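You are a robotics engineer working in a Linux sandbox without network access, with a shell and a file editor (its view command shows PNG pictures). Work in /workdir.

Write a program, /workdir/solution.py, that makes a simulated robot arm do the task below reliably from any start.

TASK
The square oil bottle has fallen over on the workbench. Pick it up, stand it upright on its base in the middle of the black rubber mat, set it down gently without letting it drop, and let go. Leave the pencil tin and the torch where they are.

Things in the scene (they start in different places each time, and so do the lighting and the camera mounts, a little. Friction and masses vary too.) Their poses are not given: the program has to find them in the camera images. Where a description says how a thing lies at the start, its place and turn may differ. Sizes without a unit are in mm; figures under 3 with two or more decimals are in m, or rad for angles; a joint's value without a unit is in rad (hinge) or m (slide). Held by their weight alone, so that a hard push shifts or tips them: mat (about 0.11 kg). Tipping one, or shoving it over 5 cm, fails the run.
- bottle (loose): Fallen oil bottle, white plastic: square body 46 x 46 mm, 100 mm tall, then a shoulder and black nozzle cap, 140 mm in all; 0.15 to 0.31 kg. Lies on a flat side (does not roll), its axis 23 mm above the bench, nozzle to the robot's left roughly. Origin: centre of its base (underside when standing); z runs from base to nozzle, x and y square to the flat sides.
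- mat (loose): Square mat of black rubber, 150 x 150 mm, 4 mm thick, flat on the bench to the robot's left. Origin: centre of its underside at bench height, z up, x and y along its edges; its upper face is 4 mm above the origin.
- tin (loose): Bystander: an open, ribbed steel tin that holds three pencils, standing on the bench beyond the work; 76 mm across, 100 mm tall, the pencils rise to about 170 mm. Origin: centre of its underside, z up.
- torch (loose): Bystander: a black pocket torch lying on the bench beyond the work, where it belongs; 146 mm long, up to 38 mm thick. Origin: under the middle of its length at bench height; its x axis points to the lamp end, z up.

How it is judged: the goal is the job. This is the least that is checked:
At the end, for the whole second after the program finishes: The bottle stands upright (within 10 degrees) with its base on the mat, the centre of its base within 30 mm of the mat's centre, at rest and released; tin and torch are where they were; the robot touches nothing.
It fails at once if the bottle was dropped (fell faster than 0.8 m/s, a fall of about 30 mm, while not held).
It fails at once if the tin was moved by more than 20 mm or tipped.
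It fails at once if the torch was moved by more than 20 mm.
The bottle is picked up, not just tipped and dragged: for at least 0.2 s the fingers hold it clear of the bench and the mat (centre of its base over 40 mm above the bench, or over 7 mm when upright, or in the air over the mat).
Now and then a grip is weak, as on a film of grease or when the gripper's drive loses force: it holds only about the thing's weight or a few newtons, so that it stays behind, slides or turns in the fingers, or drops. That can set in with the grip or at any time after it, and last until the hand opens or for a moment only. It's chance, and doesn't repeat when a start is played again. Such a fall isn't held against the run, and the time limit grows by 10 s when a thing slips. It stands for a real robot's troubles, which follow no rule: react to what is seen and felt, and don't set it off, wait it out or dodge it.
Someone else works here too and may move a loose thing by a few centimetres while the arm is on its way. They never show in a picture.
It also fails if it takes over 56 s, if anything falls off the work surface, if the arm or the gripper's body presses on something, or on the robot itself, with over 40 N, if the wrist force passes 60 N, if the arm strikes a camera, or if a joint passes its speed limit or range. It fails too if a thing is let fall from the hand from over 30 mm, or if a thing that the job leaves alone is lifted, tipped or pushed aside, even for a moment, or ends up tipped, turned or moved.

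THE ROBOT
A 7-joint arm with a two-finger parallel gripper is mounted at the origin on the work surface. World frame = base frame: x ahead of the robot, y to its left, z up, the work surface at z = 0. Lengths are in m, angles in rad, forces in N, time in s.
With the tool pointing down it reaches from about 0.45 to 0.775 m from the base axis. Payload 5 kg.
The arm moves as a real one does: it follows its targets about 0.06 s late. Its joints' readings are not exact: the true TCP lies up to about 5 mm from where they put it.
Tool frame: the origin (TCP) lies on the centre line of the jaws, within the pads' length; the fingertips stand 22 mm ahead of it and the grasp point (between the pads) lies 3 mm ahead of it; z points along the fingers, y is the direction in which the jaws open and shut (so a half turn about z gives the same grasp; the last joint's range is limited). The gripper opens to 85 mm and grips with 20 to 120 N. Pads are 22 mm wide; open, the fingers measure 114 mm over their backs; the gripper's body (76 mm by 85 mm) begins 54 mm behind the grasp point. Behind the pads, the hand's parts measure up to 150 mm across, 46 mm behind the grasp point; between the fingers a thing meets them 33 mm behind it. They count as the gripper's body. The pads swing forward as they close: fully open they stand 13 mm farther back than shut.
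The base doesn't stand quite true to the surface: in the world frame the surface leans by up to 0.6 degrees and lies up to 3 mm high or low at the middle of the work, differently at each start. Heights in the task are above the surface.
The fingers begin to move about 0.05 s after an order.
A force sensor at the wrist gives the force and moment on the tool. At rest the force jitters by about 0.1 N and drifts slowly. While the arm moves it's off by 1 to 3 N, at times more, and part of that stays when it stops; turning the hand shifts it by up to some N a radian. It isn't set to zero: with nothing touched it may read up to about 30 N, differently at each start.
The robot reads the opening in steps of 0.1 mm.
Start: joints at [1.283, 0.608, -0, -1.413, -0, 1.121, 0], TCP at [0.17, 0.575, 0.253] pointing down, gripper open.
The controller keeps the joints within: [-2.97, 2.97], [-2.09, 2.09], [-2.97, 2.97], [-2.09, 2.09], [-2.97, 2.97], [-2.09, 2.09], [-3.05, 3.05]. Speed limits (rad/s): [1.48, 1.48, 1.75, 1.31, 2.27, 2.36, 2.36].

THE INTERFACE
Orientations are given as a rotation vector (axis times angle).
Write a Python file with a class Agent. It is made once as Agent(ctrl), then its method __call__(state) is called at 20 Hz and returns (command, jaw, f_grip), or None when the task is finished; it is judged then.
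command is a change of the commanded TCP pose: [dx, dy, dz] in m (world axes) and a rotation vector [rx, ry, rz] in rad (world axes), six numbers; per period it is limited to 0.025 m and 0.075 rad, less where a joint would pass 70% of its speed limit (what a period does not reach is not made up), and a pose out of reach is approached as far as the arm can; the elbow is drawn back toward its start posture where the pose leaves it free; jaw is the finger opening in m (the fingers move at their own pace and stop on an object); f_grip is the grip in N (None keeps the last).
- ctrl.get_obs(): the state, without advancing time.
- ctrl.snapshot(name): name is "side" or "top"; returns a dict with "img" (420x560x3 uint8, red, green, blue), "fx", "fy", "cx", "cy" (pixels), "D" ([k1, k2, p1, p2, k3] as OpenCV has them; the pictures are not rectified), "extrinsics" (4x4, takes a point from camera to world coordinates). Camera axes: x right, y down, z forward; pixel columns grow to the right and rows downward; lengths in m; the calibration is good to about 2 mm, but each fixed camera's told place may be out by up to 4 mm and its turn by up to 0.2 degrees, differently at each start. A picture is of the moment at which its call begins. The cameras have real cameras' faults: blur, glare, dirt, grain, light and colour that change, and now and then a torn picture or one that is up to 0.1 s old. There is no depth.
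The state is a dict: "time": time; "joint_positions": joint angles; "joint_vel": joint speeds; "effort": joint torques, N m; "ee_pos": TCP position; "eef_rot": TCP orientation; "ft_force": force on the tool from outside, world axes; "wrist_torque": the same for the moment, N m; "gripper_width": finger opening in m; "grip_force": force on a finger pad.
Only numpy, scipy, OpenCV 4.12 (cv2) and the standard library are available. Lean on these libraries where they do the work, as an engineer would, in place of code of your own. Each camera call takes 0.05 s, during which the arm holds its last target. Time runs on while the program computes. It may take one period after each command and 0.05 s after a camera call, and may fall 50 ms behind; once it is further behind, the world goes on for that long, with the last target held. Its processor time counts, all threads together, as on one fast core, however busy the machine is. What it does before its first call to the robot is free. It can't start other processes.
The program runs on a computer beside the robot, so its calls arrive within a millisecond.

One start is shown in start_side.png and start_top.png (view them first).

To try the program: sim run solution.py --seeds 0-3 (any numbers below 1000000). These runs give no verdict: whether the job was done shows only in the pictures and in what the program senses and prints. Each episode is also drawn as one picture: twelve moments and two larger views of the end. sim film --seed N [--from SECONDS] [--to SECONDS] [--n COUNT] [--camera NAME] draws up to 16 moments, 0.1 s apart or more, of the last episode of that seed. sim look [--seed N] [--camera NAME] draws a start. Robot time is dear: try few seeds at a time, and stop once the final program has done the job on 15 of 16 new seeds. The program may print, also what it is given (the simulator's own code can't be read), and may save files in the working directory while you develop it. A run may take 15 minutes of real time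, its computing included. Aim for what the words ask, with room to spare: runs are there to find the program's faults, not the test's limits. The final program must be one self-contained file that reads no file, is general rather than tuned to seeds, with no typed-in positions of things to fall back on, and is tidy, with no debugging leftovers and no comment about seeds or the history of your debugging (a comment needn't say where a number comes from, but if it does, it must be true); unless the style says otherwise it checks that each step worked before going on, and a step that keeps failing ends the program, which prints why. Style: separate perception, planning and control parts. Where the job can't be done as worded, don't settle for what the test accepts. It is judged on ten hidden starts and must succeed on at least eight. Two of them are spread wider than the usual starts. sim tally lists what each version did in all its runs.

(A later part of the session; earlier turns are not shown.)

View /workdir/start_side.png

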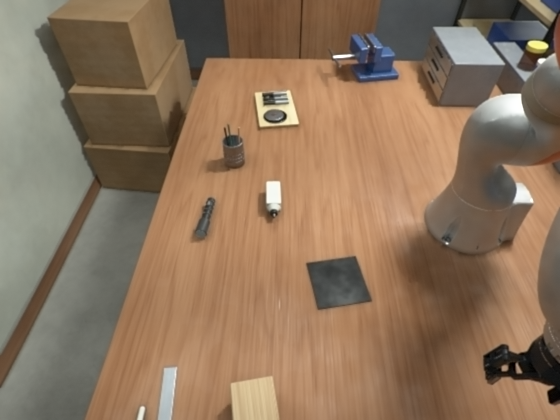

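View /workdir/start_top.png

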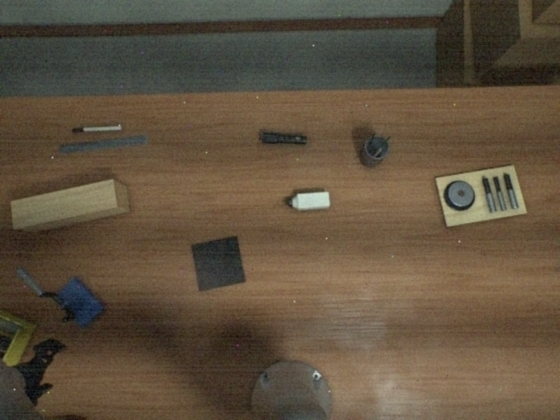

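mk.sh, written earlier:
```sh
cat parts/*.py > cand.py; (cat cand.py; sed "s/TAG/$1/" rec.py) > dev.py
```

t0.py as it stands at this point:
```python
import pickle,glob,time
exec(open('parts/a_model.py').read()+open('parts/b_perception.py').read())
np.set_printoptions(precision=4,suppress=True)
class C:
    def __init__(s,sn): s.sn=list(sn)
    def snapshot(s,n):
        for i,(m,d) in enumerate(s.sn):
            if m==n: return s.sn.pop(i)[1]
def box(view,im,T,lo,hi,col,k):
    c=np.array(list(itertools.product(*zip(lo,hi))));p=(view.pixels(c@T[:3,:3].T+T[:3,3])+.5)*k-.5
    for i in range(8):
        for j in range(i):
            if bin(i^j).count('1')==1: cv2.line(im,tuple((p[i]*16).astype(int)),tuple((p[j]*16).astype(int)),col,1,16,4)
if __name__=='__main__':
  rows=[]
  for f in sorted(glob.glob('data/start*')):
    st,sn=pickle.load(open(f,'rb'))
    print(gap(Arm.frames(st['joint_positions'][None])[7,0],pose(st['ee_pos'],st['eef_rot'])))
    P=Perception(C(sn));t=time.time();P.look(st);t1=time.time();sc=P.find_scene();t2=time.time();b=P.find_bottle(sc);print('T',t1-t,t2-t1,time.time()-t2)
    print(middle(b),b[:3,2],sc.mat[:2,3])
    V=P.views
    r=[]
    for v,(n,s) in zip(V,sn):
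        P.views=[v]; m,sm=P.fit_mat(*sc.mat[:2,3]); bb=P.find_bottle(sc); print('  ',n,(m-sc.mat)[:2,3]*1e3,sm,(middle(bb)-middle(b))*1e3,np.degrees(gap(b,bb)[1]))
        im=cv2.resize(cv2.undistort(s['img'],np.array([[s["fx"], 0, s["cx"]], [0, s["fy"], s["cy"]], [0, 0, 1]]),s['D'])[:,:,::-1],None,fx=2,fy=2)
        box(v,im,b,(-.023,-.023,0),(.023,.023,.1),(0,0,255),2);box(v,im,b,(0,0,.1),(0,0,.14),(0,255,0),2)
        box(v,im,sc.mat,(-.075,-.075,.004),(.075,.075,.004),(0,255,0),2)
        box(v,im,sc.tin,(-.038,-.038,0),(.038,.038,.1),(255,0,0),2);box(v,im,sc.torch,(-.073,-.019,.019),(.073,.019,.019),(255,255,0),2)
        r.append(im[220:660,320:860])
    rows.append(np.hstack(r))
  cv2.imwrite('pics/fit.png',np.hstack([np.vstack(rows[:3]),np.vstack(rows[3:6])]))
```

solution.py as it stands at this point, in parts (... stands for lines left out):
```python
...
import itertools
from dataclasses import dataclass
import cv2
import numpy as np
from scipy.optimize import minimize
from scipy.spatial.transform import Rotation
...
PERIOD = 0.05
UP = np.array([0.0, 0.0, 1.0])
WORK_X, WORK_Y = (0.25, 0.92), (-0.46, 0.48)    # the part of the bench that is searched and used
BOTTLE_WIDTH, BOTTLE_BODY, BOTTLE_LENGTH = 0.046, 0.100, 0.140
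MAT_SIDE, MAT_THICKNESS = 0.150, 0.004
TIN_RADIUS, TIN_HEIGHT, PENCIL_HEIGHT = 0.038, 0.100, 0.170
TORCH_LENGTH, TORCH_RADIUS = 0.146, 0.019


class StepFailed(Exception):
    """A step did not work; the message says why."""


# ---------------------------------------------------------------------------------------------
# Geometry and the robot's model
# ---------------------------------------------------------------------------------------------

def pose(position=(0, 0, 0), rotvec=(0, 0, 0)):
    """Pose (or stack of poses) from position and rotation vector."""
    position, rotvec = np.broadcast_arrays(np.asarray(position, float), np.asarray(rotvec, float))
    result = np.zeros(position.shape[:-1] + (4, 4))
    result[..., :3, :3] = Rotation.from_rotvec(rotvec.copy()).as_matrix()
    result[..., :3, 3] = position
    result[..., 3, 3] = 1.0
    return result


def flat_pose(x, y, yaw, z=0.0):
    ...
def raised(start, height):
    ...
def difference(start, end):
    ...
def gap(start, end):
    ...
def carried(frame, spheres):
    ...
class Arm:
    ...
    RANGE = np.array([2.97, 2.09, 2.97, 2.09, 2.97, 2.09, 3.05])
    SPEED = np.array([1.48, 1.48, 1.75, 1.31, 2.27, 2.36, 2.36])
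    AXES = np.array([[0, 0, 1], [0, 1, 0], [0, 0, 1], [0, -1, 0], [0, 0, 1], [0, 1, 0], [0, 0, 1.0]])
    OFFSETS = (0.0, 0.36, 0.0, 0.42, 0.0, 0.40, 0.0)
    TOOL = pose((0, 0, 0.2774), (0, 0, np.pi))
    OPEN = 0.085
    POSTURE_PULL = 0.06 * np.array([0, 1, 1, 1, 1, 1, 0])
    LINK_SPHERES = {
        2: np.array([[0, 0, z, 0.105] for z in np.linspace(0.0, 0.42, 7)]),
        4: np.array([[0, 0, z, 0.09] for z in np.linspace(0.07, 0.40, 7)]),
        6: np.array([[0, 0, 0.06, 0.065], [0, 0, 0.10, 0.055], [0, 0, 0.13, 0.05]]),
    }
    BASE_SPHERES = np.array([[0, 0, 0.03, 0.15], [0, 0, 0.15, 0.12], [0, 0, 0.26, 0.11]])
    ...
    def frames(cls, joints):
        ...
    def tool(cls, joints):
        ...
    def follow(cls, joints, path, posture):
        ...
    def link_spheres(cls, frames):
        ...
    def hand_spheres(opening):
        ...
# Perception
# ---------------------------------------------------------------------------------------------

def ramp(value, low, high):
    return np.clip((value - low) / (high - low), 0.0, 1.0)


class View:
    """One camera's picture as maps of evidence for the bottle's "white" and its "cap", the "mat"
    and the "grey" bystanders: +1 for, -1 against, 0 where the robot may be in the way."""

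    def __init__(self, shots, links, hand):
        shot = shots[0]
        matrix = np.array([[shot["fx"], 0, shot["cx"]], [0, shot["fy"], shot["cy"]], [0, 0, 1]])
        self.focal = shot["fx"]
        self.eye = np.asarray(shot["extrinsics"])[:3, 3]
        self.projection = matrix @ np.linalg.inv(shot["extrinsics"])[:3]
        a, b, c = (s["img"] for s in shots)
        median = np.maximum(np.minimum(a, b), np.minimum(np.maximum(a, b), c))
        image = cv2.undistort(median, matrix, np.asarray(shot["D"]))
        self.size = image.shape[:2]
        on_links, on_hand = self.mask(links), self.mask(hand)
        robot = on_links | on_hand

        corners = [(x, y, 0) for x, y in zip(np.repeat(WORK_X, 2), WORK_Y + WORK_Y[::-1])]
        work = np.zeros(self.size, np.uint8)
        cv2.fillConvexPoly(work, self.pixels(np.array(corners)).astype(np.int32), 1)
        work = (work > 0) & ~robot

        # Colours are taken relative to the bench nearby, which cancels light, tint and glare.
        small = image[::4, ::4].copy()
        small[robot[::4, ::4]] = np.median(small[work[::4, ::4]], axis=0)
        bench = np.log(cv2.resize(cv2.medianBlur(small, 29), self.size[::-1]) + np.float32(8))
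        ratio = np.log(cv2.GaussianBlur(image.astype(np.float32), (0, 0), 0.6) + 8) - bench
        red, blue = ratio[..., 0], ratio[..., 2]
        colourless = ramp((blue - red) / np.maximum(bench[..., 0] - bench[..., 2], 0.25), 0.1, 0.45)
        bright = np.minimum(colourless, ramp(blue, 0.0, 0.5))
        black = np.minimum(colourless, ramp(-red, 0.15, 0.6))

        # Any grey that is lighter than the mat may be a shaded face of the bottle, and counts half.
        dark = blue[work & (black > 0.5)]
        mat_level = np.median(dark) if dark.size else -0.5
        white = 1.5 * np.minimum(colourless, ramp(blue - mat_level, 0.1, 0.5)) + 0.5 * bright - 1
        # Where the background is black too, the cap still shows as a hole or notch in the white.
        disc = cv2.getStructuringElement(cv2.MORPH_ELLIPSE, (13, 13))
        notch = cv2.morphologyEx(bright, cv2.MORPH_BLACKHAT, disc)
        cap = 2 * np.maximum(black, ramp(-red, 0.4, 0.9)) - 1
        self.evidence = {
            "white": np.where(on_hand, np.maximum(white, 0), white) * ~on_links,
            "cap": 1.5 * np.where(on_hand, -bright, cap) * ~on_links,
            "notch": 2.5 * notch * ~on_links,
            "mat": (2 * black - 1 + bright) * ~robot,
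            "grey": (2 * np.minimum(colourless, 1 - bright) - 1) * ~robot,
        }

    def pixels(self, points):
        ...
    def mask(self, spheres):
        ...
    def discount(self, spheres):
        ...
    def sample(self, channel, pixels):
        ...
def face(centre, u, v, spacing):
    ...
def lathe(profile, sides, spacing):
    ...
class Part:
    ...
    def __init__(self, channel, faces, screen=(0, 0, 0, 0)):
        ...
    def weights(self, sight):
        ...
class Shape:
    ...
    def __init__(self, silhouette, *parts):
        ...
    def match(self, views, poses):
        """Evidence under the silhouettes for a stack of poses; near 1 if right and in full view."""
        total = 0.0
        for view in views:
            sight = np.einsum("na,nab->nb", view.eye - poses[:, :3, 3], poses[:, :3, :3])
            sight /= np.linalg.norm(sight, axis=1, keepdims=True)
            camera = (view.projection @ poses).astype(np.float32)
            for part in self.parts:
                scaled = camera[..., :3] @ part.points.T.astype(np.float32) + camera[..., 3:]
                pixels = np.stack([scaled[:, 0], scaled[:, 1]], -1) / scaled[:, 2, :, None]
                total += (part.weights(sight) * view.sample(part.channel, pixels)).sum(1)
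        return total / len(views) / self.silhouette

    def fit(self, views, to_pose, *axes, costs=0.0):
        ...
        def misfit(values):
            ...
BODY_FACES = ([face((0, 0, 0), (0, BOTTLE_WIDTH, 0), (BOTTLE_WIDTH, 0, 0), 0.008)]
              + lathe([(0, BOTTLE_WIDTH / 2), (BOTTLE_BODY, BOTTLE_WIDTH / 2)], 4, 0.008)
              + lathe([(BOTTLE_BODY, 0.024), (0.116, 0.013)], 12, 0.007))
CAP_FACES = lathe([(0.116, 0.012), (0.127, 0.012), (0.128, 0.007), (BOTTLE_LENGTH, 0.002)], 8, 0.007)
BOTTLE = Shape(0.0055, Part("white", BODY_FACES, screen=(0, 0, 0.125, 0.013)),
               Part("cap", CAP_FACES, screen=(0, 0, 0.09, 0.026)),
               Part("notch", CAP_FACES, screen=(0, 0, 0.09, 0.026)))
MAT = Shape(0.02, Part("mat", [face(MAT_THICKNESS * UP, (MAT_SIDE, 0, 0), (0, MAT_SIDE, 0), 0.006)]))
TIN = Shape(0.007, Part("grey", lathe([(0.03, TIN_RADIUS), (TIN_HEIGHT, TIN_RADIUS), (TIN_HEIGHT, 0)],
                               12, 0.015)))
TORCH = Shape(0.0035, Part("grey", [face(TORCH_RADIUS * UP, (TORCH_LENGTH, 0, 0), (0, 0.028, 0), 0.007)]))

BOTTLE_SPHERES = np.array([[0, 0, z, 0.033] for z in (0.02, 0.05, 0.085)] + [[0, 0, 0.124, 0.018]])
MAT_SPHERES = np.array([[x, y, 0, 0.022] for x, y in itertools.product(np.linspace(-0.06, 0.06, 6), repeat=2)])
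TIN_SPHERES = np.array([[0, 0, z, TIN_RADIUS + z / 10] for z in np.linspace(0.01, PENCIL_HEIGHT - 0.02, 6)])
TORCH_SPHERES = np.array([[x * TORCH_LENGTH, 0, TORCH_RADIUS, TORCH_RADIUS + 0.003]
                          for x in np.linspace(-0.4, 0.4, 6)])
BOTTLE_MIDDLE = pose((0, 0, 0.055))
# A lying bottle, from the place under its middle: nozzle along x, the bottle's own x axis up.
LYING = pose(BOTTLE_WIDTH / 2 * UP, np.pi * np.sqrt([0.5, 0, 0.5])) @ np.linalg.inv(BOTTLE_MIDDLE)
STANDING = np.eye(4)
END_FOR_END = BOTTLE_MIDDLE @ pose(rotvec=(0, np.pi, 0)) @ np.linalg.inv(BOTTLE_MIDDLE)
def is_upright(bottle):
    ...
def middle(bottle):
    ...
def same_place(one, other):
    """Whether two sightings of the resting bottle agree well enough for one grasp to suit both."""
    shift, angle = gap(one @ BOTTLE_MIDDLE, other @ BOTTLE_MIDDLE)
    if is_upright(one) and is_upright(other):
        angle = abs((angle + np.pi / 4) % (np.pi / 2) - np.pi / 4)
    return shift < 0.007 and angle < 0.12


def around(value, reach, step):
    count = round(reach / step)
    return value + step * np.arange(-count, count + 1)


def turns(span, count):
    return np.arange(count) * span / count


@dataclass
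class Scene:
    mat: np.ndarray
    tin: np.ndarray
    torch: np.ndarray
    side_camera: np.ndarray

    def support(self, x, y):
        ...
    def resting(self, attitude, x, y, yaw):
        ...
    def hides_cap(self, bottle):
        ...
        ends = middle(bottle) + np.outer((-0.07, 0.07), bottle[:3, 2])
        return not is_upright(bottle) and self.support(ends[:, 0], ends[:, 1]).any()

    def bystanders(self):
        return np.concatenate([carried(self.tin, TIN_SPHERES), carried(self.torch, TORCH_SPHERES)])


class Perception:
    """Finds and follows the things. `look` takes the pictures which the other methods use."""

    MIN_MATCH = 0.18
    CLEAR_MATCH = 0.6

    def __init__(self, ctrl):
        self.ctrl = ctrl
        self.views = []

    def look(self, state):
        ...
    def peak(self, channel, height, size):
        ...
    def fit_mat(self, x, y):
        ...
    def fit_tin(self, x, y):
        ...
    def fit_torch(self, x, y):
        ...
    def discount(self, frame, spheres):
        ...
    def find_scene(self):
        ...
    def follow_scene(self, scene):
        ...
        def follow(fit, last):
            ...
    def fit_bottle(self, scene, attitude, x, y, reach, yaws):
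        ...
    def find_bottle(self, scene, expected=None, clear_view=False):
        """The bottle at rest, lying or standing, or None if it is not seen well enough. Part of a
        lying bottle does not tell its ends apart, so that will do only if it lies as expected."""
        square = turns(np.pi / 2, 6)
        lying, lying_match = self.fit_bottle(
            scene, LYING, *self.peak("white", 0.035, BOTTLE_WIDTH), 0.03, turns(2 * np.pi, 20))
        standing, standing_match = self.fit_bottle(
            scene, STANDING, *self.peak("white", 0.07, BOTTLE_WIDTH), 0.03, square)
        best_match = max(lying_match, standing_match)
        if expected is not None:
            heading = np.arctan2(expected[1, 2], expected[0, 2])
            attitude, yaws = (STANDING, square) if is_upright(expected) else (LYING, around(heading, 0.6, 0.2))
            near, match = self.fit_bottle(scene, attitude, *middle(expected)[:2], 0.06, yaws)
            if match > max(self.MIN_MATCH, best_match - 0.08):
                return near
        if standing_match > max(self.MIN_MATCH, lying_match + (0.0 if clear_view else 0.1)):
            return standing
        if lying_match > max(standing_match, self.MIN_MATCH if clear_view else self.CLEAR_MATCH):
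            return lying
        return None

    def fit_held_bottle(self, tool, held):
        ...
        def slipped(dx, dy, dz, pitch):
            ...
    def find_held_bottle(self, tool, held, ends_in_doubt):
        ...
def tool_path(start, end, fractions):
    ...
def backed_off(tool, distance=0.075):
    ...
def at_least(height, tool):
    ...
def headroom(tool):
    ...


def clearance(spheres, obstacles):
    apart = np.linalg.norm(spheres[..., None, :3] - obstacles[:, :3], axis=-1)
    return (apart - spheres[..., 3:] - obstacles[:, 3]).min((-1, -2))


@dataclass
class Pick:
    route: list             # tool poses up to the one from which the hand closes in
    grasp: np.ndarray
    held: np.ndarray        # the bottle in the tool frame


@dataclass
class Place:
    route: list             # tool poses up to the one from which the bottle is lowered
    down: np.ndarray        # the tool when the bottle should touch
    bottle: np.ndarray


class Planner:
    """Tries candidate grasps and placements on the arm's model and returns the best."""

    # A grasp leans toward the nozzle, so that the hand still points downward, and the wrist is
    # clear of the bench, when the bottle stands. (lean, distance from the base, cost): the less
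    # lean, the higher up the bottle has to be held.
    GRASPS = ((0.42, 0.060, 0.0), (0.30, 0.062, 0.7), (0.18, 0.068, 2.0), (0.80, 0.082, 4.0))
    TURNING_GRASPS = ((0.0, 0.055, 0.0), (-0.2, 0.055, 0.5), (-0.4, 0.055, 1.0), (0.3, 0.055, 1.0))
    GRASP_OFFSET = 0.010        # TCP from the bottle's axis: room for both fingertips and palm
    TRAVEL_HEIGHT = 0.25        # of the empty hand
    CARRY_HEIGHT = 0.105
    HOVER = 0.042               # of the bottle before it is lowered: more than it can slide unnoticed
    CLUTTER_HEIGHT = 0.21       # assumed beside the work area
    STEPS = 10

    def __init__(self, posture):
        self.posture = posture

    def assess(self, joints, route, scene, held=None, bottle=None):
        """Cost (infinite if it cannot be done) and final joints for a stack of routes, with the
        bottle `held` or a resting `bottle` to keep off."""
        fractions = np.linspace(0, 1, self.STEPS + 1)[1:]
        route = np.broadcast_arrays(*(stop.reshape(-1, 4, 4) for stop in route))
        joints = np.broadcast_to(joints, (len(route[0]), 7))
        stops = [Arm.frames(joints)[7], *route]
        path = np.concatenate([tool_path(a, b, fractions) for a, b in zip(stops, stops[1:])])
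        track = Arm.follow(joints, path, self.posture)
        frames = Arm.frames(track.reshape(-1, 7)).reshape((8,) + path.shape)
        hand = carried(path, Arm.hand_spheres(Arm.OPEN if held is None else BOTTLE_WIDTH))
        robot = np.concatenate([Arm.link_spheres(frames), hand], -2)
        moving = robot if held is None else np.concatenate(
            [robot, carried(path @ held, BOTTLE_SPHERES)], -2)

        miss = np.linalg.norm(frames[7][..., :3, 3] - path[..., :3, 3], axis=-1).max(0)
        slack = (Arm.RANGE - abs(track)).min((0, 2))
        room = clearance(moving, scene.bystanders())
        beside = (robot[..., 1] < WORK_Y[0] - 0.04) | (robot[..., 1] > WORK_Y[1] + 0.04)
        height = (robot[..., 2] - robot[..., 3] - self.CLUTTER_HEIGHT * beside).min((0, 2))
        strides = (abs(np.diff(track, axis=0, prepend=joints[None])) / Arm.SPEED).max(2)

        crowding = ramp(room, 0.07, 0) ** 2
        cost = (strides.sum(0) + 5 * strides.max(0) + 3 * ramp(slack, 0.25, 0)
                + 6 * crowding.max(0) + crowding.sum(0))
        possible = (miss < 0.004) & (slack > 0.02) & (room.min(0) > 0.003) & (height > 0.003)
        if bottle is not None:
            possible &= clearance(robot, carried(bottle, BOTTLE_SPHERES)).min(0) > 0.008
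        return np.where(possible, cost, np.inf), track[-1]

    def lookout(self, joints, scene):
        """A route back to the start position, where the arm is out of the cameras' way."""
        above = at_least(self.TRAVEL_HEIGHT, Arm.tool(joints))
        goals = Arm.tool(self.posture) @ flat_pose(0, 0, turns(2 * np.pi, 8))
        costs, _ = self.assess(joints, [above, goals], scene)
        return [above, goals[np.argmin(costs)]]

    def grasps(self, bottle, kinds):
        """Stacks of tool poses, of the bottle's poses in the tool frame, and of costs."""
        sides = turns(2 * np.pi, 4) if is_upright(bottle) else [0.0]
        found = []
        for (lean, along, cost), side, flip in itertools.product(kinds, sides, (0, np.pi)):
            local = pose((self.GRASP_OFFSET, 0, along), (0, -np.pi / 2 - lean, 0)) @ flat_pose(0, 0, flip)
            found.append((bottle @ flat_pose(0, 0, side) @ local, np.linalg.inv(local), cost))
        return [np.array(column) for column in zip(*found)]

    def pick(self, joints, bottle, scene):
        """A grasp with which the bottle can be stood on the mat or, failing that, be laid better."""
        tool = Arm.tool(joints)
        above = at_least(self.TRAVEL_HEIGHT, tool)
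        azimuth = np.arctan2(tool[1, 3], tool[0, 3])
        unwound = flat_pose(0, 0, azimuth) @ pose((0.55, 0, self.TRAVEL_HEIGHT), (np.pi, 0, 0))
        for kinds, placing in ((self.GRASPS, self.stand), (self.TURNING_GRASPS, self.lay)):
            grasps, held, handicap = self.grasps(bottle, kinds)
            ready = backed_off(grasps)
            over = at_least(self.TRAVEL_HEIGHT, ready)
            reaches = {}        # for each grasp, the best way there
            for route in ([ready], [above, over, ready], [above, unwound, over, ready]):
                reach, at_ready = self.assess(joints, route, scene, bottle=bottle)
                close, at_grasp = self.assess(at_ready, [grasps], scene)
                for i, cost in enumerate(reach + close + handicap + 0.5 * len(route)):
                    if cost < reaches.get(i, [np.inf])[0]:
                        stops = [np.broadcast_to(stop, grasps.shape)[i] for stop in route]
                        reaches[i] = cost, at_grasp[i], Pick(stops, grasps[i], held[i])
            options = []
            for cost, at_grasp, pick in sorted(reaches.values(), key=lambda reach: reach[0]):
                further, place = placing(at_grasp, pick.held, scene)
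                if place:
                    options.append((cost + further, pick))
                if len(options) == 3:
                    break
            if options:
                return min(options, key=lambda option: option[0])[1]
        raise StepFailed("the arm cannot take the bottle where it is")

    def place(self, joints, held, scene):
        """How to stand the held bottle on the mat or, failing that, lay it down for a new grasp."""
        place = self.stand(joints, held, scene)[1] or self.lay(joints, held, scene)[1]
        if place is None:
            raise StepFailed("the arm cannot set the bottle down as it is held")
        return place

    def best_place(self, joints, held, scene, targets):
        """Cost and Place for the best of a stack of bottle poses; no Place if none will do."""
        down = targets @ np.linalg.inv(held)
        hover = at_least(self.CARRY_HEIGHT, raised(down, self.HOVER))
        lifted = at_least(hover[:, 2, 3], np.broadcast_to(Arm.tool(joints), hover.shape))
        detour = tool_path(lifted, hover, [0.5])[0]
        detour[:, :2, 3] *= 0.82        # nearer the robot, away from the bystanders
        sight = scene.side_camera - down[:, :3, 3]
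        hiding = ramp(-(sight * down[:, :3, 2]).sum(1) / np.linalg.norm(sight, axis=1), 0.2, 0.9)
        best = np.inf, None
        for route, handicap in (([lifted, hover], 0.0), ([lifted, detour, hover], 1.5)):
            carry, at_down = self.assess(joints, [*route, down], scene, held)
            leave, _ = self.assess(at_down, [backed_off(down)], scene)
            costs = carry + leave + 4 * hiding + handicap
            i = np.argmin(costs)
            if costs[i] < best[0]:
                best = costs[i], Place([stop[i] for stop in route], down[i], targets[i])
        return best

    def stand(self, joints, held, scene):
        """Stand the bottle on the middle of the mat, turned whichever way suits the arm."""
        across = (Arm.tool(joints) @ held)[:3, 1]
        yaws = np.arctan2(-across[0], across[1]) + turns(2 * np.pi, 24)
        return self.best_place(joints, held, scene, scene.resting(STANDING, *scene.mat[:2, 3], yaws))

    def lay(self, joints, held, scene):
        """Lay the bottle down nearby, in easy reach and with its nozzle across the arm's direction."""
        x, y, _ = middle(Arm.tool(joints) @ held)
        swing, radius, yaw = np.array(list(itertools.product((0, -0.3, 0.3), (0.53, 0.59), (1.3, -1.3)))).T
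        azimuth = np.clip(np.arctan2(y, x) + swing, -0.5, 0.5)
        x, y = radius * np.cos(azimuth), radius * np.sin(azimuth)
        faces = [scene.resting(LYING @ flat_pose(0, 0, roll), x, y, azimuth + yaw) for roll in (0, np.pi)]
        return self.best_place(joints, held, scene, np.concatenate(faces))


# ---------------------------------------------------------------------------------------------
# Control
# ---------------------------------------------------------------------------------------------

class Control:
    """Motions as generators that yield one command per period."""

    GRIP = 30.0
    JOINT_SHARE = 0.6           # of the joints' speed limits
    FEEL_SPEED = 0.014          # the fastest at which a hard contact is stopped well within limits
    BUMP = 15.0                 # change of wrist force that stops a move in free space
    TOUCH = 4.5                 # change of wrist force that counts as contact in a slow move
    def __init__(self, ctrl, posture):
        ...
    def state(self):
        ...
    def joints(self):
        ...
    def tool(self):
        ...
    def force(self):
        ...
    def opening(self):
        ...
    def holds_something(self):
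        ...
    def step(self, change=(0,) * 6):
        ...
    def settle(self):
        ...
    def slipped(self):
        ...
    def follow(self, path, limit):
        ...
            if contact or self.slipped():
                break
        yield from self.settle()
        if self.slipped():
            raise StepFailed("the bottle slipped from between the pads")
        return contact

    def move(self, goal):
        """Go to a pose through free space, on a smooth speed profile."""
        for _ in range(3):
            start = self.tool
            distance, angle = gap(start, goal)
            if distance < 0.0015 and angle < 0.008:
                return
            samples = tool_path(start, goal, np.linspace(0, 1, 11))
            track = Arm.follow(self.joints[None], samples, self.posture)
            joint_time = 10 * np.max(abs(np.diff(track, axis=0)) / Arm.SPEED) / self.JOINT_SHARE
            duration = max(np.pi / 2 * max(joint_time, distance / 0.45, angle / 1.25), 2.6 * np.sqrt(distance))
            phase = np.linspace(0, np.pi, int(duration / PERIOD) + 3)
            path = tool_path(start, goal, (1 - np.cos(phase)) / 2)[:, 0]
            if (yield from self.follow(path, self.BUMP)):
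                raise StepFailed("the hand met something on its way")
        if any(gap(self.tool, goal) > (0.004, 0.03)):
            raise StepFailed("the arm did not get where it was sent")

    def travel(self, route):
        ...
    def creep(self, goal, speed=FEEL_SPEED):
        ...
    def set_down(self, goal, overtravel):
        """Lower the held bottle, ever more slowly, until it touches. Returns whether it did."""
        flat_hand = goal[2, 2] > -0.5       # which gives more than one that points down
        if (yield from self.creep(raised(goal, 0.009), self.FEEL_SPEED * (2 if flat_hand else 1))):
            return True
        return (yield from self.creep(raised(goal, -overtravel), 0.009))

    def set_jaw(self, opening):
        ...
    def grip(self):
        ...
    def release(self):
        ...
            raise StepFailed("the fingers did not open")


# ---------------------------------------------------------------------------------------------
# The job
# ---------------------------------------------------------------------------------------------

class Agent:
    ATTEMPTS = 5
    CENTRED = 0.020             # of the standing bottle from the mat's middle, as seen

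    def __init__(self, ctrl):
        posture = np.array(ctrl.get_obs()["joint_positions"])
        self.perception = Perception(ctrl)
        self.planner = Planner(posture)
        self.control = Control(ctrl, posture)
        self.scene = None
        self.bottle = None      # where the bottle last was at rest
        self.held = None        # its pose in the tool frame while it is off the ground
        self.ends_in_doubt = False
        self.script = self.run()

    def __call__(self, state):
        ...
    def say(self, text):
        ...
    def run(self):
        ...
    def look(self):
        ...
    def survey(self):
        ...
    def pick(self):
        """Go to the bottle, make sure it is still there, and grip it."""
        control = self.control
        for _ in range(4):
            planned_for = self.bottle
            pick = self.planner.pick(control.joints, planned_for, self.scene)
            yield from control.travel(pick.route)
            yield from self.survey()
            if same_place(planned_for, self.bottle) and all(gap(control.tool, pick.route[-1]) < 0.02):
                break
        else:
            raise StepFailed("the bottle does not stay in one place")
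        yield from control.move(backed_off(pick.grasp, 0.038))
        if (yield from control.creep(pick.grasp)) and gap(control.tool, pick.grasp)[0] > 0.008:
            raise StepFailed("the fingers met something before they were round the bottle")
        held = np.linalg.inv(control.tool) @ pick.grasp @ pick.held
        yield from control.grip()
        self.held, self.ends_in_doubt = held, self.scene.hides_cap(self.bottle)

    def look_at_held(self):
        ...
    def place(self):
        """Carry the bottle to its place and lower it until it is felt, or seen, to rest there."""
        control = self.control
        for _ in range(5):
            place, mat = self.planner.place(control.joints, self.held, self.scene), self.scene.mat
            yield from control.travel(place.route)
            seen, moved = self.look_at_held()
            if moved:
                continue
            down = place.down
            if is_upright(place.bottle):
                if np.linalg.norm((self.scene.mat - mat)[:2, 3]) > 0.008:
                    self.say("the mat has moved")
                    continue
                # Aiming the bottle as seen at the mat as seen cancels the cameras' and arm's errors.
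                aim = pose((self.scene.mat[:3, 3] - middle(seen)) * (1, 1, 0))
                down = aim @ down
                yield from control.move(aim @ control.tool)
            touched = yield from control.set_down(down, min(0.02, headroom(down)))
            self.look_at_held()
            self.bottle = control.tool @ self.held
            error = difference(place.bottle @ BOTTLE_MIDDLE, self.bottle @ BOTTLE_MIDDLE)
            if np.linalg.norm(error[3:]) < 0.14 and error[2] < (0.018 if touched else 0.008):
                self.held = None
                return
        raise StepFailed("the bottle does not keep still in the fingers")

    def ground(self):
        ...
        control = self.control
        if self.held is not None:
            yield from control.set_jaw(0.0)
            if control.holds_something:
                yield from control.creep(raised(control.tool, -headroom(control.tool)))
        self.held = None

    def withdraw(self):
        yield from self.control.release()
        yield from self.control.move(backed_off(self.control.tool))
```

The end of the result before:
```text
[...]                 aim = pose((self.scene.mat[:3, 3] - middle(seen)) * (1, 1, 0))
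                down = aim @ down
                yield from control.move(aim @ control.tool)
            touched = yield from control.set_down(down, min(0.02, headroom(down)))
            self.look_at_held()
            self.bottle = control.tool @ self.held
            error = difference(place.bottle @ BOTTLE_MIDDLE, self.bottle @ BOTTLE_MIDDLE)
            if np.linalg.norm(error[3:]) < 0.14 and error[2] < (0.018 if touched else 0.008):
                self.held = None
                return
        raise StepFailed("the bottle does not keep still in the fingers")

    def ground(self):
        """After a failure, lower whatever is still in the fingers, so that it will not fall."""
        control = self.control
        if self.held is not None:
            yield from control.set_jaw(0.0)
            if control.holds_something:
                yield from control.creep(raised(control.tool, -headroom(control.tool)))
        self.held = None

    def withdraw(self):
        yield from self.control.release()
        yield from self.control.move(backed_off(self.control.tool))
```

```bash
cd /workdir; python3 - <<'E'
A=open('parts/a_model.py').read(); B=open('parts/b_perception.py').read()
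def cut(s,a,b):
    i=s.index(a); j=s.index(b,i); return s[:i]+s[j:], s[i:j]
B,r=cut(B,'def ramp(','class View')
B,at=cut(B,'def around(','@dataclass')
B,things=cut(B,'BOTTLE_SPHERES =','class Perception')
B=B.replace('0.007)]))\n\nclass Perception','0.007)]))\n\n\nclass Perception')
things=things.replace("MAT_SPHERES = np.array([[x, y, 0, 0.022] for x, y in","MAT_SPHERES = np.array([[x, y, 0, 0.022]\n                        for x, y in")
A=A.replace('def pose(position',r+at+'def pose(position').replace("# Geometry and the robot's model","# Geometry, and models of the robot and the things")+things
B=B.replace('''TIN = Shape(0.007, Part("grey", lathe([(0.03, TIN_RADIUS), (TIN_HEIGHT, TIN_RADIUS), (TIN_HEIGHT, 0)],
                               12, 0.015)))''','''TIN_FACES = lathe([(0.03, TIN_RADIUS), (TIN_HEIGHT, TIN_RADIUS), (TIN_HEIGHT, 0)], 12, 0.015)
TIN = Shape(0.007, Part("grey", TIN_FACES))''')
B=B.replace('''            attitude, yaws = (STANDING, square) if is_upright(expected) else (LYING, around(heading, 0.6, 0.2))
''','''            attitude, yaws = ((STANDING, square) if is_upright(expected)
                              else (LYING, around(heading, 0.6, 0.2)))
''').replace("for a stack of poses; near 1 if right and in full view.","for a stack of poses, from about -1 to 1.")
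B=B.replace('''for the bottle's "white" and its "cap", the "mat"
    and the "grey" bystanders: +1 for, -1 against, 0 where the robot may be in the way."""''','''for the bottle's "white", "cap" and "notch", the
    "mat" and the "grey" bystanders: positive for, negative against, 0 where the robot may hide them."""''')
B=B.replace("        a, b, c = (s[\"img\"] for s in shots)\n","        a, b, c = (s[\"img\"] for s in shots)     # their median is rid of a torn or stale picture\n")
open('parts/a_model.py','w').write(A);open('parts/b_perception.py','w').write(B)
p='parts/d_control.py'; s=open(p).read()
s=s.replace("# the fastest at which a hard contact is stopped well within limits","# slow enough to stop on a hard contact")
s=s.replace("def move(self, goal):","def move(self, goal, limit=BUMP):").replace("self.follow(path, self.BUMP)","self.follow(path, limit)")
s=s.replace("angle / 1.25), 2.6 * np.sqrt(distance))","angle / 1.25),\n                           2.6 * np.sqrt(distance))")
s=s.replace("flat_hand = goal[2, 2] > -0.5       # which gives more than one that points down","flat_hand = goal[2, 2] > -0.5       # it meets the ground more softly than one pointing down")
open(p,'w').write(s)
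p='parts/e_agent.py'; s=open(p).read()
s=s.replace('''        if (yield from control.creep(pick.grasp)) and gap(control.tool, pick.grasp)[0] > 0.008:
            raise StepFailed("the fingers met something before they were round the bottle")
''','''        if (yield from control.creep(pick.grasp)):
            if gap(control.tool, pick.grasp)[0] > 0.008:
                raise StepFailed("the fingers met something before they were round the bottle")
            yield from control.move(backed_off(control.tool, 0.004), limit=2 * Control.BUMP)
''')
s=s.replace('''    def withdraw(self):
''','''    def withdraw(self):
        """Let go and back away. That may relieve a contact force, which is not a knock."""
''').replace("move(backed_off(self.control.tool))","move(backed_off(self.control.tool), limit=2 * Control.BUMP)")
s=s.replace('''class Agent:
''','''class Agent:
    """Runs the steps of the job, and starts over from a fresh look when one fails."""

''')
s=s.replace('''        self.held, self.ends_in_doubt = held, self.scene.hides_cap(self.bottle)
''','''        self.held, self.ends_in_doubt = held, self.scene.hides_cap(self.bottle)
        self.say(f"gripped at {1000 * control.opening:.0f} mm")
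''').replace('''                self.held = None
                return
''','''                self.say(f"set down, as {'felt' if touched else 'seen'}")
                self.held = None
                return
''')
open(p,'w').write(s)
E
sh mk.sh g; cp cand.py solution.py; awk 'length>110{print FNR": "length}' solution.py; python3 -c "import solution"; wc -l solution.py; sim run solution.py --seeds 100-105
```

```text
950 solution.py
seed 100: ran (20.91 s, 0.46 s of it while the program computed)
  peaks (forces smoothed over 0.04 s; joint_speed as a share of its limit): {'wrist_N': 8.74, 'joint_speed': 0.54}
  printed:
      0.3 s  the bottle lies at (0.670, -0.005)
      5.1 s  the bottle lies at (0.671, -0.005)
      9.5 s  gripped at 46 mm
     17.9 s  set down, as felt
     19.6 s  the bottle stands at (0.555, 0.297)
     19.6 s  done: the bottle stands 1 mm from the mat's middle
seed 101: ran (21.31 s, 0.51 s of it while the program computed)
  peaks (forces smoothed over 0.04 s; joint_speed as a share of its limit): {'wrist_N': 9.83, 'joint_speed': 0.45}
  printed:
      0.3 s  the bottle lies at (0.494, -0.252)
      5.1 s  the bottle lies at (0.497, -0.257)
      9.6 s  gripped at 46 mm
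     18.2 s  the bottle has moved in the fingers by 6 mm and 6 degrees
     18.2 s  set down, as felt
     20.0 s  the bottle stands at (0.608, 0.330)
     20.0 s  done: the bottle stands 4 mm from the mat's middle
seed 102: ran (20.17 s, 0.88 s of it while the program computed)
  peaks (forces smoothed over 0.04 s; joint_speed as a share of its limit): {'wrist_N': 21.09, 'joint_speed': 0.51}; upsets: ['bottle was moved 26 mm at 3.0 s']
  printed:
      0.3 s  the bottle lies at (0.589, -0.200)
      4.3 s  the bottle lies at (0.562, -0.197)
      5.6 s  the bottle lies at (0.563, -0.194)
     10.1 s  gripped at 46 mm
     13.6 s  the bottle has moved in the fingers by 21 mm and 1 degrees
     17.1 s  set down, as felt
     18.9 s  the bottle stands at (0.461, 0.258)
     18.9 s  done: the bottle stands 4 mm from the mat's middle
seed 103: ran (20.67 s, 0.72 s of it while the program computed)
  peaks (forces smoothed over 0.04 s; joint_speed as a share of its limit): {'wrist_N': 16.87, 'joint_speed': 0.45}; upsets: ['bottle was moved 18 mm at 2.8 s']
  printed:
      0.3 s  the bottle lies at (0.388, -0.272)
      4.2 s  the bottle lies at (0.386, -0.291)
      5.3 s  the bottle lies at (0.386, -0.291)
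      9.8 s  gripped at 47 mm
     17.6 s  set down, as felt
     19.4 s  the bottle stands at (0.557, 0.084)
     19.4 s  done: the bottle stands 6 mm from the mat's middle
seed 104: ran (18.9 s, 0.5 s of it while the program computed)
  peaks (forces smoothed over 0.04 s; joint_speed as a share of its limit): {'wrist_N': 12.25, 'joint_speed': 0.51}
  printed:
      0.3 s  the bottle lies at (0.560, -0.158)
      4.1 s  the bottle lies at (0.559, -0.161)
      8.6 s  gripped at 46 mm
     15.8 s  set down, as felt
     17.6 s  the bottle stands at (0.426, 0.339)
     17.6 s  done: the bottle stands 7 mm from the mat's middle
seed 105: ran (39.27 s, 1.37 s of it while the program computed)
  peaks (forces smoothed over 0.04 s; joint_speed as a share of its limit): {'wrist_N': 15.96, 'joint_speed': 0.53}; upsets: ['bottle was moved 29 mm at 2.4 s']
  printed:
      0.3 s  the bottle lies at (0.540, 0.019)
      3.5 s  the bottle lies at (0.559, 0.033)
      4.7 s  the bottle lies at (0.559, 0.033)
      9.2 s  starting over: the fingers grip with only 14 N
     11.0 s  the bottle lies at (0.559, 0.037)
     11.9 s  the bottle lies at (0.562, 0.035)
     16.4 s  gripped at 47 mm
     23.5 s  the bottle has moved in the fingers by 18 mm and 0 degrees
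     36.3 s  set down, as felt
     38.0 s  the bottle stands at (0.490, 0.204)
     38.0 s  done: the bottle stands 9 mm from the mat's middle
seed 100 drawn, picture: /workdir/pics/film_29_100.png
seed 101 drawn, picture: /workdir/pics/film_29_101.png
seed 102 drawn, picture: /workdir/pics/film_29_102.png
seed 103 drawn, picture: /workdir/pics/film_29_103.png
seed 104 drawn, picture: /workdir/pics/film_29_104.png
seed 105 drawn, picture: /workdir/pics/film_29_105.png
6 run
```

```bash
cd /workdir; sim film --seed 105 --from 16.5 --to 38 --n 16 --camera side; grep -c . solution.py; grep -n '^def \|^class ' solution.py | awk '{print $2}' | sort | uniq -d
```

View /workdir/pics/film_29_102.png

```text
picture: /workdir/pics/part_1_105.png
790
```

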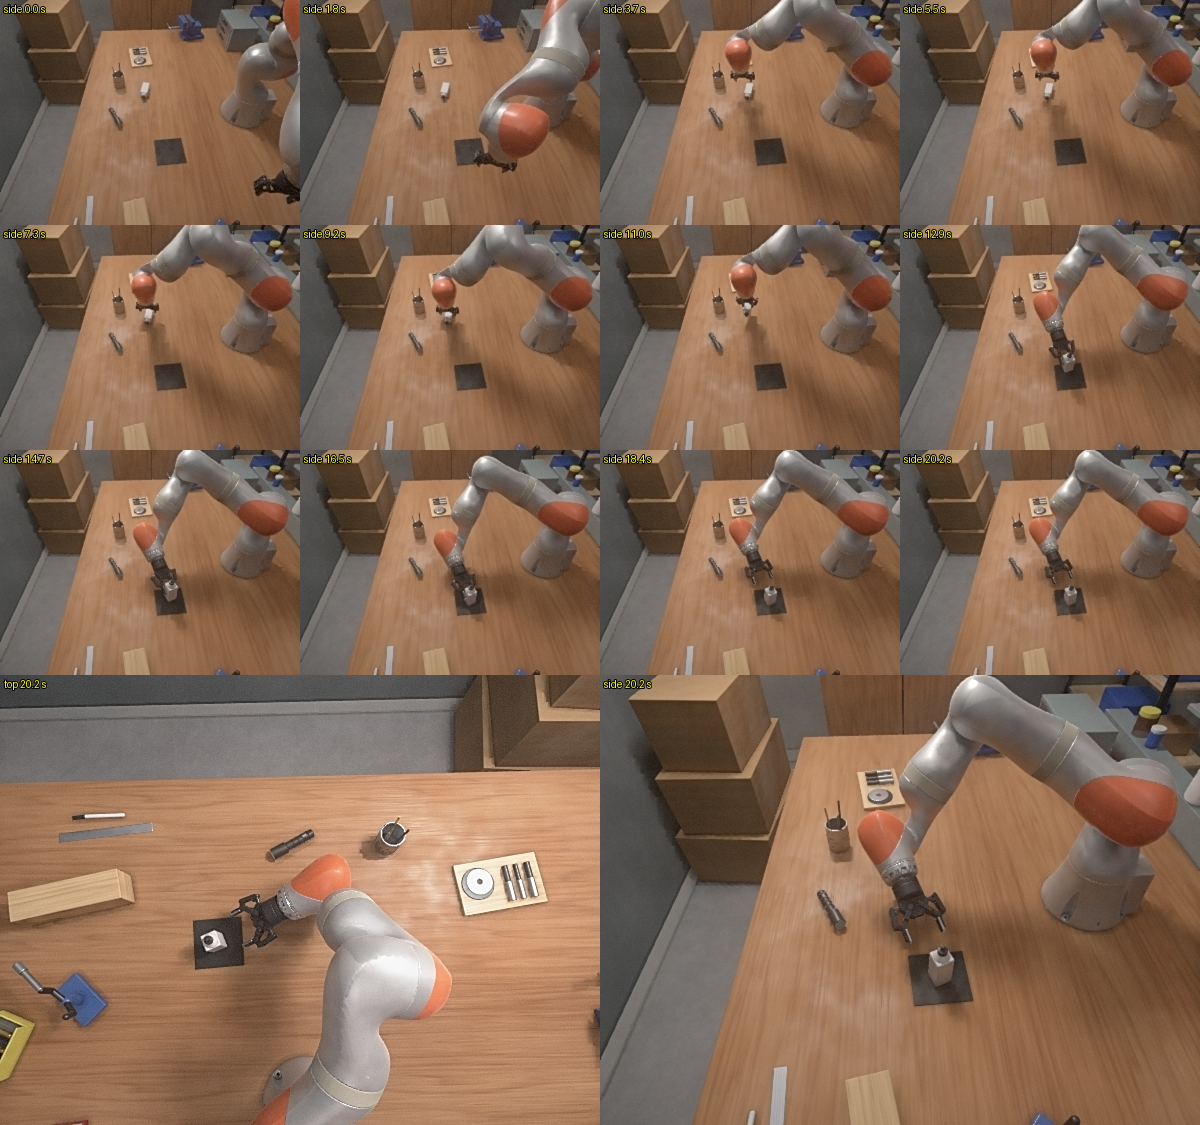

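View /workdir/pics/part_1_105.png

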